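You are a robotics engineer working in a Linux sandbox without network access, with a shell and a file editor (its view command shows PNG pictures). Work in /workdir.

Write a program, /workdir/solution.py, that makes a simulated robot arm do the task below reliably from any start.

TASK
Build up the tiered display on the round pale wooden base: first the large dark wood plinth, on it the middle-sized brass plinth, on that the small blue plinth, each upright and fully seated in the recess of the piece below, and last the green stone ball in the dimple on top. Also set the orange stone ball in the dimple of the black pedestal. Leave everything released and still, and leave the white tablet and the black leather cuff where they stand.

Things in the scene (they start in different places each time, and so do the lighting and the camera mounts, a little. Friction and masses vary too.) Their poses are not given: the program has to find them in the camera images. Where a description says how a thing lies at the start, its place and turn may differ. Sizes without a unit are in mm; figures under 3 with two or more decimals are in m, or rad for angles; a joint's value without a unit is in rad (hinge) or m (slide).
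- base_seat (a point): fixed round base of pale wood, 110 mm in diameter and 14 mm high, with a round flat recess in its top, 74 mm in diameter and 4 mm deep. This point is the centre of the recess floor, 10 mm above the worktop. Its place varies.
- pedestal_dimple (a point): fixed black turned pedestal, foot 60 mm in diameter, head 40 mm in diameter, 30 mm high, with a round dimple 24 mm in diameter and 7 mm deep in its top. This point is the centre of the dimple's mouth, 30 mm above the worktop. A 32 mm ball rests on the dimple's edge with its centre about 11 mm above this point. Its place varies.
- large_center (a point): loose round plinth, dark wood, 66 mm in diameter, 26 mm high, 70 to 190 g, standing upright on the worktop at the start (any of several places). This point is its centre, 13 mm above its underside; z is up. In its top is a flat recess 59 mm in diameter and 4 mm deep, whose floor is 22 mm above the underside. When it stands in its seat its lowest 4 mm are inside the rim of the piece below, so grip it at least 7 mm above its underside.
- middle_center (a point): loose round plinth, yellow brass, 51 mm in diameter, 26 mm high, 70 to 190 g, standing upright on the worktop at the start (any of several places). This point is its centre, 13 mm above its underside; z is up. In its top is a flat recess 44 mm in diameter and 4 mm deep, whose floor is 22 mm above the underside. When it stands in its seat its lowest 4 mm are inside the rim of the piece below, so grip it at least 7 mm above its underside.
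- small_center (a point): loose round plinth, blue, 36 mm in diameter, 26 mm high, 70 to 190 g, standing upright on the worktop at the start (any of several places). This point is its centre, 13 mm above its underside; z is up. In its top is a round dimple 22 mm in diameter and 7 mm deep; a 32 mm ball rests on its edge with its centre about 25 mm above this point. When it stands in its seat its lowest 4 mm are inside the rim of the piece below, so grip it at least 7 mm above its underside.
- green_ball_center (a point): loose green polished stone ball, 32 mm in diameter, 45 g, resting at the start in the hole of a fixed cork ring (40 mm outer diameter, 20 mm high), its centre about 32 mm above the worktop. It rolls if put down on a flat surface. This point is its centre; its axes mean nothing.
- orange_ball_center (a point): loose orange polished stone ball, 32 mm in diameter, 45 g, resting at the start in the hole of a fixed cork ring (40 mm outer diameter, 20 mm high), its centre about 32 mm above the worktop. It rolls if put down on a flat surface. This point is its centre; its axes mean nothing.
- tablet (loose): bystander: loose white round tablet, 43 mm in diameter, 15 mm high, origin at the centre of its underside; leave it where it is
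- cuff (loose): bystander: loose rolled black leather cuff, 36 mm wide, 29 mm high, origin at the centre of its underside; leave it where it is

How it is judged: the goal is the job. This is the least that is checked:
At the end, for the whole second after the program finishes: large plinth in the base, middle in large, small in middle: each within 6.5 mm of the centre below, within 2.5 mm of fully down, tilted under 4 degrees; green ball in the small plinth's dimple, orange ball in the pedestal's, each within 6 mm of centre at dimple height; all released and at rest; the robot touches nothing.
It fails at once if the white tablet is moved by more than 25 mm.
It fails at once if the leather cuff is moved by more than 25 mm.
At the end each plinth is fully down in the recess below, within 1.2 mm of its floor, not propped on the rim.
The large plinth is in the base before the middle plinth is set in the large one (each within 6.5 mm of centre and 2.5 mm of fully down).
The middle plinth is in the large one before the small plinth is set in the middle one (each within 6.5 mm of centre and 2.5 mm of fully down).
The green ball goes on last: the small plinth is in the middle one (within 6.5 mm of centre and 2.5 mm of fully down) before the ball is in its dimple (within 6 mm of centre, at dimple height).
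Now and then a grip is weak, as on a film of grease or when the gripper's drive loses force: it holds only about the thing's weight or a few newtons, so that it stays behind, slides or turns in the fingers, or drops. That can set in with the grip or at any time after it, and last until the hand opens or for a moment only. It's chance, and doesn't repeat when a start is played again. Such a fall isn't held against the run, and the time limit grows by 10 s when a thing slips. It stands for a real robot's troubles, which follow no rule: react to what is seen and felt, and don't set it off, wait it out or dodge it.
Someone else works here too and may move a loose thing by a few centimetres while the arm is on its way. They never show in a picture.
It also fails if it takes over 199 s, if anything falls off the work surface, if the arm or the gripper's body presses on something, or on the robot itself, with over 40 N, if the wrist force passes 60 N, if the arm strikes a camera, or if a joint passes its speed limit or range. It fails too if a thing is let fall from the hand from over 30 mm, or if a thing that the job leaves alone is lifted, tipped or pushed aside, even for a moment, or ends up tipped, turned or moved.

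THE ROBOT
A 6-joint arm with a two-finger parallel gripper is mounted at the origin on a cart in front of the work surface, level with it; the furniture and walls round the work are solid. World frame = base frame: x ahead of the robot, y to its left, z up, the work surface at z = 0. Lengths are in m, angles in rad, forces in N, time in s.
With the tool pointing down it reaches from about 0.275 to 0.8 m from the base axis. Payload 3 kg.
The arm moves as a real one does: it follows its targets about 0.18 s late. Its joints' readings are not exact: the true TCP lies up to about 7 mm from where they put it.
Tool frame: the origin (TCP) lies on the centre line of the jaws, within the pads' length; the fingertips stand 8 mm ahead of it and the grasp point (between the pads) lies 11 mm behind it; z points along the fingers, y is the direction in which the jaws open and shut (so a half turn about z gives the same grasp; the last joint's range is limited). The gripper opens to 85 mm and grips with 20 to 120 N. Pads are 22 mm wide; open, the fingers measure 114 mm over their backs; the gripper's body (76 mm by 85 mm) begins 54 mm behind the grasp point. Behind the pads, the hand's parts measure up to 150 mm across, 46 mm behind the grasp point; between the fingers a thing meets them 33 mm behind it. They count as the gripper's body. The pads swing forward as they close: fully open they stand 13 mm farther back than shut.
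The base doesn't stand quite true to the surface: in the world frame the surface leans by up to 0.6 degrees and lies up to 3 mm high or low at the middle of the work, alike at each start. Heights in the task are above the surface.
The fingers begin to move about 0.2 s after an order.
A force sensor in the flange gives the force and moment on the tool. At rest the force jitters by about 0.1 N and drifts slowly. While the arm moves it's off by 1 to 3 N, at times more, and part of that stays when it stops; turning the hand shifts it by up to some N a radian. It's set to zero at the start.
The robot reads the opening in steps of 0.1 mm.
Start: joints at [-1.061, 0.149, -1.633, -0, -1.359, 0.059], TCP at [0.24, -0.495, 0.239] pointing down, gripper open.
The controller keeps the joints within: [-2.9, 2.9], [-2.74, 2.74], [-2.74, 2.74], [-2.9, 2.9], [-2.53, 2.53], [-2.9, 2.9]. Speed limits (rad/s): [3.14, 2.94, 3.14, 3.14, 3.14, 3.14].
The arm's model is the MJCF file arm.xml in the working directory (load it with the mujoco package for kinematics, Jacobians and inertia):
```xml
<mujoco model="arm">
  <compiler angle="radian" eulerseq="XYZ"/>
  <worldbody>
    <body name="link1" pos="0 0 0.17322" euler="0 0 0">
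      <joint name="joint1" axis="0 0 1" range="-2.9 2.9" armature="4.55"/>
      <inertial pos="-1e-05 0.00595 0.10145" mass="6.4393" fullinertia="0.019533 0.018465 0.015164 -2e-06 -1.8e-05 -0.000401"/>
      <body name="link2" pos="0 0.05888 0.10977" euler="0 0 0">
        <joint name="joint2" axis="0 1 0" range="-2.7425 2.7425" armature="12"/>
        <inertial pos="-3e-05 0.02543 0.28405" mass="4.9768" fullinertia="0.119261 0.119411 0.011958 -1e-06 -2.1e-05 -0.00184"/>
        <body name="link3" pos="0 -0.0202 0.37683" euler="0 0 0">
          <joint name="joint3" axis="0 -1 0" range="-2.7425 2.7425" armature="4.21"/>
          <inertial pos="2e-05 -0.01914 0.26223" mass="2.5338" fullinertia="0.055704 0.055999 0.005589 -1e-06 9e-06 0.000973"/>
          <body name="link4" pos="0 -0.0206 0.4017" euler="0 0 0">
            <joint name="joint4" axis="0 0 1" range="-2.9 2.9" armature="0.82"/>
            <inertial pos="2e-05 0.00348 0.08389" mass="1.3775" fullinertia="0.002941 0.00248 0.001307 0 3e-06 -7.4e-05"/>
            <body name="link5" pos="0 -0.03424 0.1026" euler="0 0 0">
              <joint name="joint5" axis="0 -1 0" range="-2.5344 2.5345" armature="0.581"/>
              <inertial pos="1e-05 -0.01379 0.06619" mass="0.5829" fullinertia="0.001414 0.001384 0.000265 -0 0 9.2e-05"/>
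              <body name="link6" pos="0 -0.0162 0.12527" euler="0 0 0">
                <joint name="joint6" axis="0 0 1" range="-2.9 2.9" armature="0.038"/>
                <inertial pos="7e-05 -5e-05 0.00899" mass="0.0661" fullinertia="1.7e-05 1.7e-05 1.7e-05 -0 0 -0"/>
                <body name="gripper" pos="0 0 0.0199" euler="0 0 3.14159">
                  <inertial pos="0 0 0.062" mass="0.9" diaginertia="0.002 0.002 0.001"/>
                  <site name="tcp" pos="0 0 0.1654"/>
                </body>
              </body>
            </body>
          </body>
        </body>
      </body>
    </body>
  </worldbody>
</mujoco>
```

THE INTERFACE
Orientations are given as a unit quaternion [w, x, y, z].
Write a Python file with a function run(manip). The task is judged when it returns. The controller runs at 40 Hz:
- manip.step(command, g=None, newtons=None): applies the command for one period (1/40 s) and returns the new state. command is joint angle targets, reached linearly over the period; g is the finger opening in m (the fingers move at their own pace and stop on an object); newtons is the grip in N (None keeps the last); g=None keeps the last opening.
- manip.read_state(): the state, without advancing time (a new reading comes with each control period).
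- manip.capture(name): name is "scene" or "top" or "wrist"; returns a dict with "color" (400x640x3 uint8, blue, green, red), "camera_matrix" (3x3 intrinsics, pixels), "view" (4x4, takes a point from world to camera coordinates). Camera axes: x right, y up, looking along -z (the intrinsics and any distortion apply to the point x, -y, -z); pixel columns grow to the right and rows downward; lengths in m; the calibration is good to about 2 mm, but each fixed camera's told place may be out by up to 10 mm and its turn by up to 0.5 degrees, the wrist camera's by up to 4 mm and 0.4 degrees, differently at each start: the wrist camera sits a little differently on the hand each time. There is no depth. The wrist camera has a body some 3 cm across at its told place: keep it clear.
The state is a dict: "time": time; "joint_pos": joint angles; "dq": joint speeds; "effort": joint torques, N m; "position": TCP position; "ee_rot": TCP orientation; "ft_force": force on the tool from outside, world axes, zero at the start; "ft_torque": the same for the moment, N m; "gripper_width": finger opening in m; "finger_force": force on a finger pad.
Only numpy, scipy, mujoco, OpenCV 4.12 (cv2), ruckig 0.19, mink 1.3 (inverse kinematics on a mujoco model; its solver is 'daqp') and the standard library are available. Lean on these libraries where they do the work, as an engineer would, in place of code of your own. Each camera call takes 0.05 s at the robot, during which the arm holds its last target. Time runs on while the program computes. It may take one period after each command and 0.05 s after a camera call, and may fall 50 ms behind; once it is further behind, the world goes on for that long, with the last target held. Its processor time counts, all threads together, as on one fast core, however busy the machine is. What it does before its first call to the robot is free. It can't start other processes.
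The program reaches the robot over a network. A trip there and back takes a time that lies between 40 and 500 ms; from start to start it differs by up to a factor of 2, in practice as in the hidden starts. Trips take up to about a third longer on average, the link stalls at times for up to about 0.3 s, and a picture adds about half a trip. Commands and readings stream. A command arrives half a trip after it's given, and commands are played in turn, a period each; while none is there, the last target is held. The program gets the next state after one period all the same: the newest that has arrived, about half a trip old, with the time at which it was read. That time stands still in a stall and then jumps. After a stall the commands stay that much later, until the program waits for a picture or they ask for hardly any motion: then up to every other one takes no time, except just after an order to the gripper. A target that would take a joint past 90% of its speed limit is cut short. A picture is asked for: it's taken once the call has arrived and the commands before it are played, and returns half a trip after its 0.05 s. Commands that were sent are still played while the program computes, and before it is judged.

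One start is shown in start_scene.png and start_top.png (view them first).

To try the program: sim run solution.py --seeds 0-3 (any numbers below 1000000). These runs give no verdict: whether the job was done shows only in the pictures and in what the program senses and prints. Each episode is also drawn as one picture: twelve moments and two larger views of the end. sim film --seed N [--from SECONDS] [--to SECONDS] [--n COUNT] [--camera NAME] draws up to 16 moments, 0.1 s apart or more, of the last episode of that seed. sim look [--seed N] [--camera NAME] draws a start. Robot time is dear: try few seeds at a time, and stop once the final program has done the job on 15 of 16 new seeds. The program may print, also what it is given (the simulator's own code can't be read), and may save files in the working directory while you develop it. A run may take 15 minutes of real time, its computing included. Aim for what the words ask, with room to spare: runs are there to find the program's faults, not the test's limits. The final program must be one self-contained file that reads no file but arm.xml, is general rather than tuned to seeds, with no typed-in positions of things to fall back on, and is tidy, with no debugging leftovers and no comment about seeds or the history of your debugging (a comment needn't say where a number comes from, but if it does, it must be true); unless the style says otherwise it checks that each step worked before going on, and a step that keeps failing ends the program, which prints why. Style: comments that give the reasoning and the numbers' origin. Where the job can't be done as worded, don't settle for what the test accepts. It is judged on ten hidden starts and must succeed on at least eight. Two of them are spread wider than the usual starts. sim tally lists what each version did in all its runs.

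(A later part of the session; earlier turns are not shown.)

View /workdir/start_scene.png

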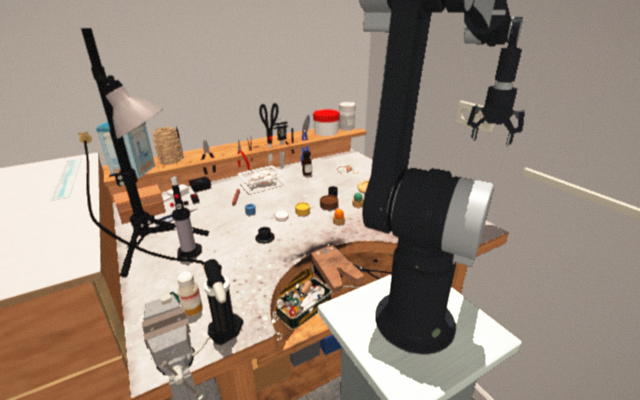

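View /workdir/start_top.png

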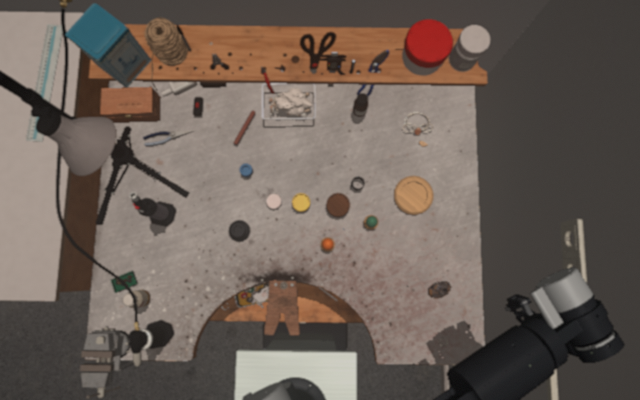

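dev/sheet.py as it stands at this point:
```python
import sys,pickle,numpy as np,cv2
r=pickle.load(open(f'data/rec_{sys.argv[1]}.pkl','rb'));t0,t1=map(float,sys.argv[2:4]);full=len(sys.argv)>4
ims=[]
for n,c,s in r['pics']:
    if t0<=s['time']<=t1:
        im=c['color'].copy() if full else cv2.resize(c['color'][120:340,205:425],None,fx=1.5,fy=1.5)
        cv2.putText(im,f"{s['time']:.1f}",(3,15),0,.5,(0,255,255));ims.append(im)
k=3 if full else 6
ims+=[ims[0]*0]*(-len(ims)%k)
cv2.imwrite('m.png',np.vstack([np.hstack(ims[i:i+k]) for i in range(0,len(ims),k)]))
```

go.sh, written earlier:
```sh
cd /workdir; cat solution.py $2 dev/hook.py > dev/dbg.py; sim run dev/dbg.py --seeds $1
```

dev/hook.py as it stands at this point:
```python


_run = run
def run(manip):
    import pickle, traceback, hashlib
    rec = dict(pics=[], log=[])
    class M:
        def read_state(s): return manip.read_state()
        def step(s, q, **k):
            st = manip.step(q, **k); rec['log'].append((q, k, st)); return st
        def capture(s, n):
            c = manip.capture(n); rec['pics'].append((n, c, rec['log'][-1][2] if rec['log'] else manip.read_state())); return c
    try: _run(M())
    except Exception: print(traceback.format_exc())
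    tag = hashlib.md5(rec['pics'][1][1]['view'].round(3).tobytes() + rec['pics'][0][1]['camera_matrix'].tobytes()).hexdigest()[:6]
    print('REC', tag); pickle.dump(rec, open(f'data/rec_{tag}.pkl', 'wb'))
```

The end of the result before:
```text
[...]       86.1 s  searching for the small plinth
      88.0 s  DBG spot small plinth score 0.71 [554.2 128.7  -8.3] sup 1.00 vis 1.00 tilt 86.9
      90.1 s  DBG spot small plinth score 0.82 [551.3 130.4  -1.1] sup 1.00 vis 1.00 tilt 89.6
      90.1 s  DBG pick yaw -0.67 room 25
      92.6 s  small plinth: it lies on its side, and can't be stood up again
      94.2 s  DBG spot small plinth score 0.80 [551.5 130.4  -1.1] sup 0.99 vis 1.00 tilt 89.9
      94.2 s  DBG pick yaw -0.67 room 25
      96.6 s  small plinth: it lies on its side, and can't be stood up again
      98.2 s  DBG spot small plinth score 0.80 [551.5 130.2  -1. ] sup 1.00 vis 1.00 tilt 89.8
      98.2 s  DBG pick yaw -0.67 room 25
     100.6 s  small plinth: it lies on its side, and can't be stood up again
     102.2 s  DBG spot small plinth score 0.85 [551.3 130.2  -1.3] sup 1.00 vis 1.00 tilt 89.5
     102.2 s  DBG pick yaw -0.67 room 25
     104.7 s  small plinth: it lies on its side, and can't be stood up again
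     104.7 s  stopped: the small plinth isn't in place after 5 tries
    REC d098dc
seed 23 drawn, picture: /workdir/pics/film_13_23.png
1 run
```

```bash
cd /workdir; mv data/rec_d098dc.pkl data/rec_side.pkl; sh dev/go.sh 100-105 > o.txt; grep -v -e "DBG force" -e "DBG spot.*score 1.00.*sup \(1.00\|0.9\).*tilt 0.0" -e "pick yaw.*room 25" -e "is in place, 0" -e "last look.*sup \(1.00\|0.9\)" -e "support.*sup \(1.00\|0.9\)" o.txt
```

```text
seed 100: ran (112.48 s, 0.59 s of it while the program computed)
  peaks (forces smoothed over 0.04 s; joint_speed as a share of its limit): {'wrist_N': 21.21, 'joint_speed': 0.56}
  printed:
       6.5 s  DBG cuff [([676.0, 10.0], 0.75), ([677.0, 10.0], 0.72), ([677.0, 9.0], 0.87)]
       6.5 s  DBG tablet [([525.0, 58.0], 0.87), ([525.0, 59.0], 0.93), ([526.0, 62.0], 1.0)]
      17.9 s  wrist camera corrected by [ 3.4  0.7 -0.9] mm
      17.9 s  DBG misfit 0.04 base [454.8 201.2  -2.7]
      21.2 s  DBG spot large plinth score 0.89 [460.5  -9.1  -1.9] sup 0.99 vis 1.00 tilt 0.0
      25.4 s  DBG gripped 65.6 force 19.4
      28.9 s  DBG hold [-0.4  0.2  0.1] sup 0.91
      32.0 s  DBG touch 0.8
      35.4 s  DBG spot large plinth score 0.99 [454.5 201.5   7.6] sup 0.93 vis 1.00 tilt 0.0
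      42.4 s  DBG gripped 50.0 force 22.9
      47.2 s  DBG hold [-0.4  0.3  0.4] sup 0.91
      50.6 s  DBG touch -0.2
      54.2 s  DBG spot middle plinth score 0.89 [454.7 201.9  29.3] sup 0.97 vis 1.00 tilt 0.0
      60.4 s  DBG gripped 34.7 force 22.5
      63.7 s  DBG hold [-0.8  0.2  0.1] sup 0.95
      67.0 s  DBG touch -0.1
      75.1 s  DBG spot orange ball score 0.99 [ 519.8 -131.7   11.4] sup 0.92 vis 1.00 tilt 0.0
      76.6 s  DBG last look [-0.7  0.3  0.3] sup 0.78
      79.9 s  DBG gripped 30.4 force 21.9
      83.6 s  DBG hold [-0.4  0.8  0.5] sup 0.57
      83.6 s  DBG slid [ 1.  -0.4  3.2] sup 1.00 tilt 0.0
      87.2 s  DBG touch 2.0
      97.3 s  DBG gripped 30.3 force 22.8
     103.9 s  DBG hold [-0.2  0.3  0.3] sup 0.97
     107.1 s  DBG touch 0.5
     110.7 s  done
    REC aa3e23
seed 101: ran (155.28 s, 0.4 s of it while the program computed)
  peaks (forces smoothed over 0.04 s; joint_speed as a share of its limit): {'wrist_N': 20.21, 'joint_speed': 0.56}
  printed:
       7.2 s  DBG cuff [([478.0, -102.0], 0.77), ([480.0, -102.0], 0.63), ([483.0, -102.0], 0.75)]
       7.2 s  DBG tablet [([524.0, 89.0], 0.71), ([371.0, 77.0], 0.07), ([529.0, 91.0], 0.98)]
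      20.1 s  wrist camera corrected by [ 2.9  0.1 -0. ] mm
      20.1 s  DBG misfit 0.08 base [ 500.4 -245.5   -2.4]
      23.3 s  DBG pick yaw -1.14 room 23
      28.1 s  DBG gripped 66.5 force 19.2
      31.4 s  DBG hold [ 0.4 -0.   0.4] sup 0.80
      34.9 s  DBG touch -0.0
      45.3 s  DBG gripped 50.0 force 21.6
      48.5 s  DBG hold [-0.1  0.3  0.6] sup 0.79
      48.5 s  DBG support [-0.   0.3  0. ] sup 0.89 vis 0.47
      52.1 s  DBG touch -0.6
      62.7 s  DBG gripped 35.0 force 23.0
      66.9 s  DBG hold [0.2 0.1 0.3] sup 0.94
      70.6 s  DBG touch -0.6
      83.7 s  DBG gripped 30.3 force 22.0
      87.1 s  DBG hold [-0.   0.4  0.6] sup 0.73
      87.1 s  DBG slid [ 0.9 -0.3  2.5] sup 0.97 tilt 0.0
      90.0 s  DBG touch 5.1
      93.8 s  orange ball: it isn't seated
     100.2 s  DBG gripped 30.3 force 22.1
     102.4 s  DBG hold [-0.1  0.2  0.1] sup 1.00
     104.8 s  DBG touch 5.1
     108.6 s  orange ball: it isn't seated
     115.1 s  DBG gripped 30.3 force 22.1
     117.6 s  DBG hold [-0.   0.2 -0. ] sup 1.00
     120.0 s  DBG touch 5.1
     123.7 s  orange ball: it isn't seated
     130.0 s  DBG gripped 30.3 force 22.1
     132.5 s  DBG hold [-0.1  0.2 -0. ] sup 0.99
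     134.9 s  DBG touch 5.1
     138.7 s  orange ball: it isn't seated
     145.0 s  DBG gripped 30.3 force 22.1
     147.5 s  DBG hold [-0.1  0.2  0. ] sup 1.00
     149.9 s  DBG touch 5.1
     153.6 s  orange ball: it isn't seated
     153.6 s  stopped: the orange ball isn't in place after 5 tries
    REC 31ca98
seed 102: ran (130.27 s, 0.91 s of it while the program computed)
  peaks (forces smoothed over 0.04 s; joint_speed as a share of its limit): {'wrist_N': 23.78, 'joint_speed': 0.56}; upsets: ['large was moved 26 mm at 8.1 s']
  printed:
       6.8 s  DBG cuff [([509.0, -130.0], 0.59), ([510.0, -127.0], 0.78), ([512.0, -126.0], 0.59)]
       6.8 s  DBG tablet [([646.0, -20.0], 0.87), ([647.0, -16.0], 1.0), ([649.0, -14.0], 1.0)]
       9.5 s  DBG spot wooden base score 0.70 [536.4 192.2  -6.8] sup 1.00 vis 1.00 tilt 0.0
      11.4 s  DBG spot wooden base score 0.65 [537.  193.3  -7.1] sup 1.00 vis 1.00 tilt 0.0
      13.4 s  DBG spot wooden base score 0.55 [535.9 194.   -7.3] sup 1.00 vis 1.00 tilt 0.0
      17.6 s  wrist camera corrected by [-0.6  0.9 -4.8] mm
      17.6 s  DBG misfit 0.08 base [535.9 193.   -2.2]
      20.8 s  DBG large plinth moved [-30.   8.  -3.]
      26.2 s  DBG gripped 65.4 force 14.6
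      29.3 s  DBG hold [-0.5  0.1  0.6] sup 0.80
      33.6 s  DBG touch None
      43.2 s  DBG gripped 50.0 force 23.0
      46.3 s  DBG hold [-0.4  0.1  0.3] sup 0.84
      49.8 s  DBG touch -0.0
      60.8 s  DBG gripped 36.7 force 21.0
      65.7 s  DBG hold [-0.2  0.4  0.1] sup 0.87
      69.1 s  DBG touch 0.0
      83.7 s  DBG gripped 31.6 force 2.4
      87.3 s  orange ball: it slipped out of the fingers
      88.8 s  DBG orange ball moved [ 2.  1. 16.]
      94.5 s  DBG gripped 30.3 force 22.1
     101.2 s  DBG hold [-0.3  0.8  0.6] sup 0.89
     104.5 s  DBG touch 0.9
     115.6 s  DBG gripped 30.3 force 22.8
     120.8 s  DBG hold [-0.3  0.7  0.4] sup 0.97
     124.4 s  DBG touch -0.5
     128.1 s  done
    REC 76d2ea
seed 103: ran (119.84 s, 0.71 s of it while the program computed)
  peaks (forces smoothed over 0.04 s; joint_speed as a share of its limit): {'wrist_N': 21.25, 'joint_speed': 0.56}; upsets: ['large was moved 18 mm at 8.7 s']
  printed:
       7.2 s  DBG cuff [([518.0, -95.0], 0.8), ([520.0, -94.0], 0.69), ([520.0, -94.0], 0.84)]
       7.2 s  DBG tablet [([557.0, 20.0], 0.89), ([558.0, 23.0], 1.0), ([560.0, 24.0], 0.63)]
      19.6 s  wrist camera corrected by [ 2.8 -1.4 -1.3] mm
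      19.6 s  DBG misfit 0.01 base [ 622.  -336.    -1.9]
      22.7 s  DBG spot large plinth score 0.99 [ 572.3 -179.1   -1.2] sup 1.00 vis 1.00 tilt 0.0
      22.7 s  DBG large plinth moved [  3. -16.  -1.]
      28.5 s  DBG gripped 66.4 force 19.0
      31.9 s  DBG hold [ 0.1  0.4 -0.1] sup 0.90
      35.5 s  DBG touch 0.6
      46.5 s  DBG gripped 50.2 force 22.7
      51.8 s  DBG hold [0.2 0.  0.3] sup 0.89
      55.2 s  DBG touch -0.2
      58.8 s  DBG spot middle plinth score 0.88 [ 622.7 -336.3   30.3] sup 0.94 vis 1.00 tilt 0.0
      66.6 s  DBG gripped 34.7 force 22.6
      72.2 s  DBG hold [ 0.1  0.2 -0. ] sup 0.99
      75.8 s  DBG touch 0.1
      79.4 s  DBG spot small plinth score 0.94 [ 622.9 -337.4   52.1] sup 1.00 vis 1.00 tilt 0.0
      79.4 s  the small plinth is in place, 1.1 mm off centre
      88.7 s  DBG gripped 31.2 force 7.2
      92.1 s  DBG hold [ 0.4 -0.   0.7] sup 0.78
      96.4 s  DBG touch -2.7
     100.2 s  the orange ball is in place, 1.9 mm off centre
     107.3 s  DBG gripped 30.3 force 22.8
     111.0 s  DBG hold [-0.2  0.3  0.2] sup 0.95
     114.3 s  DBG touch 0.4
     118.0 s  done
    REC 49eccf
seed 104: ran (112.97 s, 0.54 s of it while the program computed)
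  peaks (forces smoothed over 0.04 s; joint_speed as a share of its limit): {'wrist_N': 14.49, 'joint_speed': 0.56}
  printed:
       6.7 s  DBG cuff [([434.0, -222.0], 0.72), ([435.0, -222.0], 0.56), ([437.0, -223.0], 0.74)]
       6.7 s  DBG tablet [([502.0, 23.0], 0.89), ([503.0, 25.0], 0.92), ([505.0, 27.0], 0.95)]
      18.5 s  wrist camera corrected by [ 2.8  1.3 -0.4] mm
      18.5 s  DBG misfit 0.03 base [596.3 104.   -1.8]
      26.9 s  DBG gripped 65.1 force 24.2
      31.4 s  DBG hold [-0.1  0.3  0.3] sup 0.97
      34.6 s  DBG touch 0.6
      38.1 s  DBG spot large plinth score 0.97 [596.4 104.8   8.7] sup 0.98 vis 1.00 tilt 0.0
      44.3 s  DBG gripped 50.3 force 22.4
      47.3 s  DBG hold [-0.4  0.2  0.1] sup 0.95
      50.5 s  DBG touch 0.5
      54.1 s  DBG spot middle plinth score 0.93 [596.7 104.   30.6] sup 0.96 vis 1.00 tilt 0.0
      60.9 s  DBG gripped 34.7 force 22.4
      65.1 s  DBG hold [-0.7  0.2 -0.2] sup 0.97
      68.5 s  DBG touch 0.5
      81.8 s  DBG gripped 30.3 force 22.0
      86.3 s  DBG hold [0.1 0.6 0.6] sup 0.70
      86.3 s  DBG slid [ 0.9 -0.2  2.6] sup 0.96 tilt 0.0
      89.7 s  DBG touch 2.6
      99.5 s  DBG gripped 30.3 force 22.8
     104.5 s  DBG hold [-0.3  0.4  0.1] sup 0.98
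     107.7 s  DBG touch 1.0
     111.3 s  done
    REC 3e47b2
seed 105: ran (118.5 s, 0.45 s of it while the program computed)
  peaks (forces smoothed over 0.04 s; joint_speed as a share of its limit): {'wrist_N': 20.9, 'joint_speed': 0.56}; upsets: ['large was moved 29 mm at 21.3 s']
  printed:
       6.5 s  DBG cuff [([505.0, -140.0], 0.77), ([507.0, -139.0], 0.78), ([509.0, -139.0], 0.78)]
       6.5 s  DBG tablet [([488.0, 11.0], 0.81), ([491.0, 12.0], 0.86), ([493.0, 14.0], 0.97)]
      18.2 s  wrist camera corrected by [ 0.2 -2.8 -0.9] mm
      18.2 s  DBG misfit 0.05 base [431.  205.5  -2.9]
      22.3 s  DBG large plinth moved [17. 23. -2.]
      27.8 s  DBG gripped 66.5 force 19.0
      32.9 s  DBG hold [-0.4  0.1  0.1] sup 0.90
      36.0 s  DBG touch 0.8
      45.9 s  DBG gripped 50.4 force 22.9
      50.0 s  DBG hold [-0.5  0.1  0.5] sup 0.82
      53.3 s  DBG touch -0.1
      63.7 s  DBG gripped 34.7 force 22.4
      68.7 s  DBG hold [-0.5 -0.2  0.4] sup 0.88
      72.2 s  DBG touch -0.4
      85.8 s  DBG gripped 30.3 force 22.1
      91.5 s  DBG hold [-0.7  0.5  0.6] sup 0.82
      94.7 s  DBG touch 1.0
     105.7 s  DBG gripped 30.3 force 22.8
     109.5 s  DBG hold [-0.3  0.2  0.5] sup 0.96
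     113.1 s  DBG touch -0.6
     116.8 s  done
    REC f06b2f
seed 100 drawn, picture: /workdir/pics/film_19_100.png
seed 101 drawn, picture: /workdir/pics/film_19_101.png
seed 102 drawn, picture: /workdir/pics/film_19_102.png
seed 103 drawn, picture: /workdir/pics/film_19_103.png
seed 104 drawn, picture: /workdir/pics/film_19_104.png
seed 105 drawn, picture: /workdir/pics/film_19_105.png
6 run
```

```bash
cd /workdir; sed -n '/^seed 101: ran/,/REC/p' o.txt | sed -n '/pedestal/,/108.6/p'; python dev/sheet.py 31ca98 75 110; cp m.png a.png; python dev/sheet.py 76d2ea 9 14;  python -c "
import cv2,numpy as np
cv2.imwrite('m.png',np.vstack([cv2.imread('a.png'),cv2.imread('m.png')]))"
python - <<'E'
import pickle,numpy as np
np.set_printoptions(precision=1,suppress=True)
for tag,rs in (('76d2ea',[(25.6,28),(31,34),(83,85.5)]),('49eccf',[(88,90),(94,97)])):
  r=pickle.load(open(f'data/rec_{tag}.pkl','rb'))
  for a,b in rs:
    print(tag)
    for q,k,s in r['log'][::6]:
      if a<s['time']<b: print(f"{s['time']:.2f}",s['position']*1e3,s['ft_force'],round(s['gripper_width']*1e3,1),round(s['finger_force'],1))
E
```

View /workdir/m.png

```text
      77.1 s  DBG spot pedestal score 1.00 [456.7  57.3  -3.7] sup 1.00 vis 1.00 tilt 0.0
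      78.8 s  DBG spot orange ball score 1.00 [554.9 -42.5  12.6] sup 0.99 vis 1.00 tilt 0.0
      78.8 s  DBG pick yaw -0.58 room 25
      80.5 s  DBG last look [-0.3  0.4  0.3] sup 0.92
      83.7 s  DBG gripped 30.3 force 22.0
      87.1 s  DBG hold [-0.   0.4  0.6] sup 0.73
      87.1 s  DBG slid [ 0.9 -0.3  2.5] sup 0.97 tilt 0.0
      90.0 s  DBG touch 5.1
      90.2 s  DBG force [ 0.3 -5.4  9.7]
      93.8 s  DBG spot orange ball score 1.00 [456.8  57.1  21.8] sup 1.00 vis 1.00 tilt 0.0
      93.8 s  orange ball: it isn't seated
      95.0 s  DBG spot orange ball score 1.00 [457.3  56.8  23.6] sup 1.00 vis 1.00 tilt 0.0
      95.0 s  DBG pick yaw -0.48 room 25
      96.9 s  DBG last look [-0.1  0.1  0.1] sup 1.00
     100.2 s  DBG gripped 30.3 force 22.1
     102.4 s  DBG hold [-0.1  0.2  0.1] sup 1.00
     104.8 s  DBG touch 5.1
     105.0 s  DBG force [-0.1 -5.7  9.5]
     108.6 s  DBG spot orange ball score 1.00 [456.8  57.1  21.7] sup 1.00 vis 1.00 tilt 0.0
76d2ea
25.75 [437.   64.8   8.4] [ 0.1 -0.1  0.2] 78.9 0.0
25.90 [437.2  64.8   8.5] [-3.3  0.3 23.9] 66.0 18.2
26.05 [436.9  64.7   8.3] [-2.1 -1.  -1.7] 65.1 22.7
26.20 [437.   64.8   8.3] [ 0.2 -0.6 -0.8] 65.4 14.6
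26.34 [437.   64.8   8.3] [ 0.3 -0.5 -0.8] 65.4 13.3
26.50 [437.   64.8   8.3] [ 0.2 -0.3 -0.7] 65.4 13.3
26.65 [437.   64.8   8.3] [ 0.2 -0.5 -0.8] 65.4 13.3
26.80 [436.9  64.8   8.3] [ 0.1 -0.4 -0.8] 65.4 13.3
26.92 [435.8  64.5   8.7] [-0.  -0.7 -0.9] 65.4 13.2
27.09 [436.   64.5  11.4] [-0.4 -0.4 -1.4] 65.4 13.2
27.24 [436.2  64.6  12.5] [ 0.  -0.4 -1. ] 65.4 13.2
27.39 [435.6  64.5  14.4] [ 0.3  0.1 -1.4] 65.4 13.2
27.55 [434.2  64.1  21.5] [ 0.3 -0.7 -1.3] 65.4 13.2
27.70 [435.5  64.4  32.7] [ 0.1  0.5 -1.6] 65.4 13.2
27.84 [436.9  64.8  40.9] [ 0.1 -0.3 -1. ] 65.4 13.2
76d2ea
31.07 [536.3 192.8  29.2] [ 0.1 -0.2 -0.8] 65.4 13.2
31.22 [536.2 192.7  27.3] [ 0.1 -0.7 -0.4] 65.4 13.2
31.37 [536.1 192.7  25.4] [ 0.3 -0.7 -0.7] 65.4 13.2
31.52 [536.1 192.7  23.7] [ 0.5 -0.3 -0.9] 65.4 13.2
31.67 [536.1 192.6  22.6] [ 0.1 -0.6 -0.8] 65.4 13.2
31.80 [536.1 192.7  21.9] [-0.3 -0.5 -0.7] 65.4 13.2
31.97 [536.1 192.7  21.3] [ 0.1 -0.5 -0.6] 65.4 13.2
32.11 [535.9 193.   20.8] [-0.  -0.6 -0.7] 65.4 13.2
32.27 [535.9 193.   20.2] [ 0.1 -0.7 -0.6] 65.4 13.2
32.41 [535.9 193.   19.7] [-0.  -0.6 -0.7] 65.4 13.2
32.57 [535.9 193.   19.1] [-0.1 -0.7 -0.9] 65.4 13.2
32.72 [535.9 193.   18.6] [-0.  -0.4  0.5] 65.4 13.3
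32.87 [535.8 193.6  18.3] [ 0.3 -1.   1.6] 65.4 13.4
33.02 [535.9 193.6  17.8] [ 0.1 -0.8  1.6] 65.4 13.7
33.16 [535.9 193.6  17.3] [ 0.1 -1.2  1.4] 65.4 14.0
33.32 [536.  193.6  16.7] [ 0.1 -1.3  1.4] 65.4 14.3
33.47 [535.7 193.5  15.9] [0.3 0.1 1.5] 65.5 13.3
33.62 [535.4 193.5  15.3] [0.1 0.1 1.9] 65.5 13.3
33.76 [535.5 193.5  14.9] [-0.2 -0.5  1.6] 65.5 13.3
33.92 [535.5 193.5  14.6] [-0.3 -0.5  1.2] 65.5 13.3
76d2ea
83.04 [697.   39.2  30.1] [ 0.  -0.   0.2] 45.9 0.0
83.19 [697.   39.2  30.1] [-0.1 -0.   0.3] 45.9 0.0
83.33 [697.   39.2  30.1] [-0.2 -0.4  0.3] 32.5 0.6
83.49 [697.   39.1  30.1] [-0.6 -0.7  2.2] 30.3 22.0
83.63 [697.   39.2  30.1] [-0.7 -0.7  0.8] 31.3 4.9
83.79 [697.   39.2  30.1] [-0.6 -0.7  0.6] 31.6 2.0
83.93 [697.   39.2  30.1] [-0.4 -0.1  0.5] 31.6 2.0
84.09 [697.1  38.4  30.1] [-0.1  0.6  0.3] 31.6 2.0
84.24 [697.1  38.3  30.1] [-0.1  0.7  0.4] 31.6 2.0
84.39 [697.1  38.3  30.1] [-0.2  0.4  0.4] 31.6 2.0
84.54 [695.7  38.2  30.1] [0.7 0.5 0.3] 31.6 2.0
84.68 [695.7  38.2  31.9] [ 0.2  0.2 -0.4] 31.6 2.0
84.83 [695.7  38.2  35. ] [ 0.7  0.4 -0.9] 31.6 1.9
84.99 [694.7  38.1  41.2] [ 0.2  0.1 -0. ] 30.7 1.9
85.14 [696.6  38.2  50.2] [-0.1 -0.6 -0.9] 19.9 0.0
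85.28 [696.6  38.2  53.2] [-0.2 -0.5 -0.3] 19.8 0.0
85.44 [696.8  37.9  53.5] [-0.3  0.2 -0.3] 23.3 0.0
49eccf
88.08 [ 451.5 -119.1   27.9] [-0.4  1.9 -0.1] 45.9 0.0
88.22 [ 451.5 -119.1   27.9] [-0.4  1.7  0.1] 45.9 0.0
88.37 [ 451.5 -119.1   27.9] [-0.3  1.3  0.9] 30.3 22.3
88.53 [ 451.5 -119.1   27.9] [-0.3  1.2  0.6] 30.3 22.0
88.67 [ 451.5 -119.1   27.9] [-0.6  1.6  0.4] 31.0 7.7
88.82 [ 451.5 -119.1   27.9] [-0.4  1.2  0.2] 31.2 7.1
88.97 [ 451.5 -119.1   27.9] [-0.6  1.6  0.3] 31.2 7.1
89.12 [ 451.5 -119.1   27.9] [-0.4  1.6  0.4] 31.2 7.1
89.28 [ 451.5 -119.1   27.9] [-0.2  1.4  0.3] 31.2 7.1
89.42 [ 450.4 -118.9   28.1] [-0.   2.1 -0.8] 31.2 7.0
89.58 [ 450.2 -118.8   30.3] [-0.3  1.8 -0.2] 31.2 7.0
89.72 [ 450.4 -118.9   31.7] [-0.1  1.6 -0.4] 31.2 7.0
89.87 [ 449.7 -118.7   34.1] [ 0.1  1.5 -0.8] 31.2 7.0
49eccf
94.13 [449.9  18.5  45.6] [-0.1  1.7 -0.2] 31.2 7.0
94.29 [449.8  18.5  43.7] [-0.4  1.6 -0.2] 31.2 7.0
94.45 [449.8  18.5  42.1] [-0.1  1.6 -0. ] 31.2 7.0
94.59 [449.8  18.5  41.1] [-0.2  1.7 -0.2] 31.2 7.0
94.75 [449.8  18.5  40.4] [-0.3  1.7 -0.2] 31.2 7.0
94.90 [449.8  18.5  39.9] [-0.2  1.8  0.1] 31.2 7.0
95.04 [449.8  18.5  39.4] [-0.1  2.1 -0.1] 31.2 7.0
95.20 [449.8  18.5  38.8] [-0.6  1.7  0. ] 31.2 7.0
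95.34 [449.8  18.5  38.4] [-0.9  1.1  0.7] 31.2 7.1
95.49 [449.8  18.5  37.9] [-1.   0.9  0.8] 31.2 7.1
95.65 [449.8  18.5  37.3] [-0.9  1.1  0.6] 31.2 7.2
95.80 [449.8  18.5  36.7] [-0.4  0.9  0.7] 31.2 7.2
95.95 [449.8  18.5  36.2] [-0.7  1.   0.6] 31.2 7.3
96.09 [449.8  18.5  35.7] [-1.   1.1  0.7] 31.2 7.3
96.25 [449.8  18.5  35.2] [-0.6  0.9  0.5] 31.2 7.4
96.40 [449.9  18.5  34.8] [-1.   0.8  8. ] 31.4 8.1
96.54 [450.2  18.5  34.8] [-1.3  1.  14. ] 31.7 8.5
96.70 [450.2  18.5  34.8] [-1.4  1.3 14.1] 31.7 8.5
96.84 [450.2  18.5  34.8] [-1.3  1.2 14. ] 31.7 8.5
```

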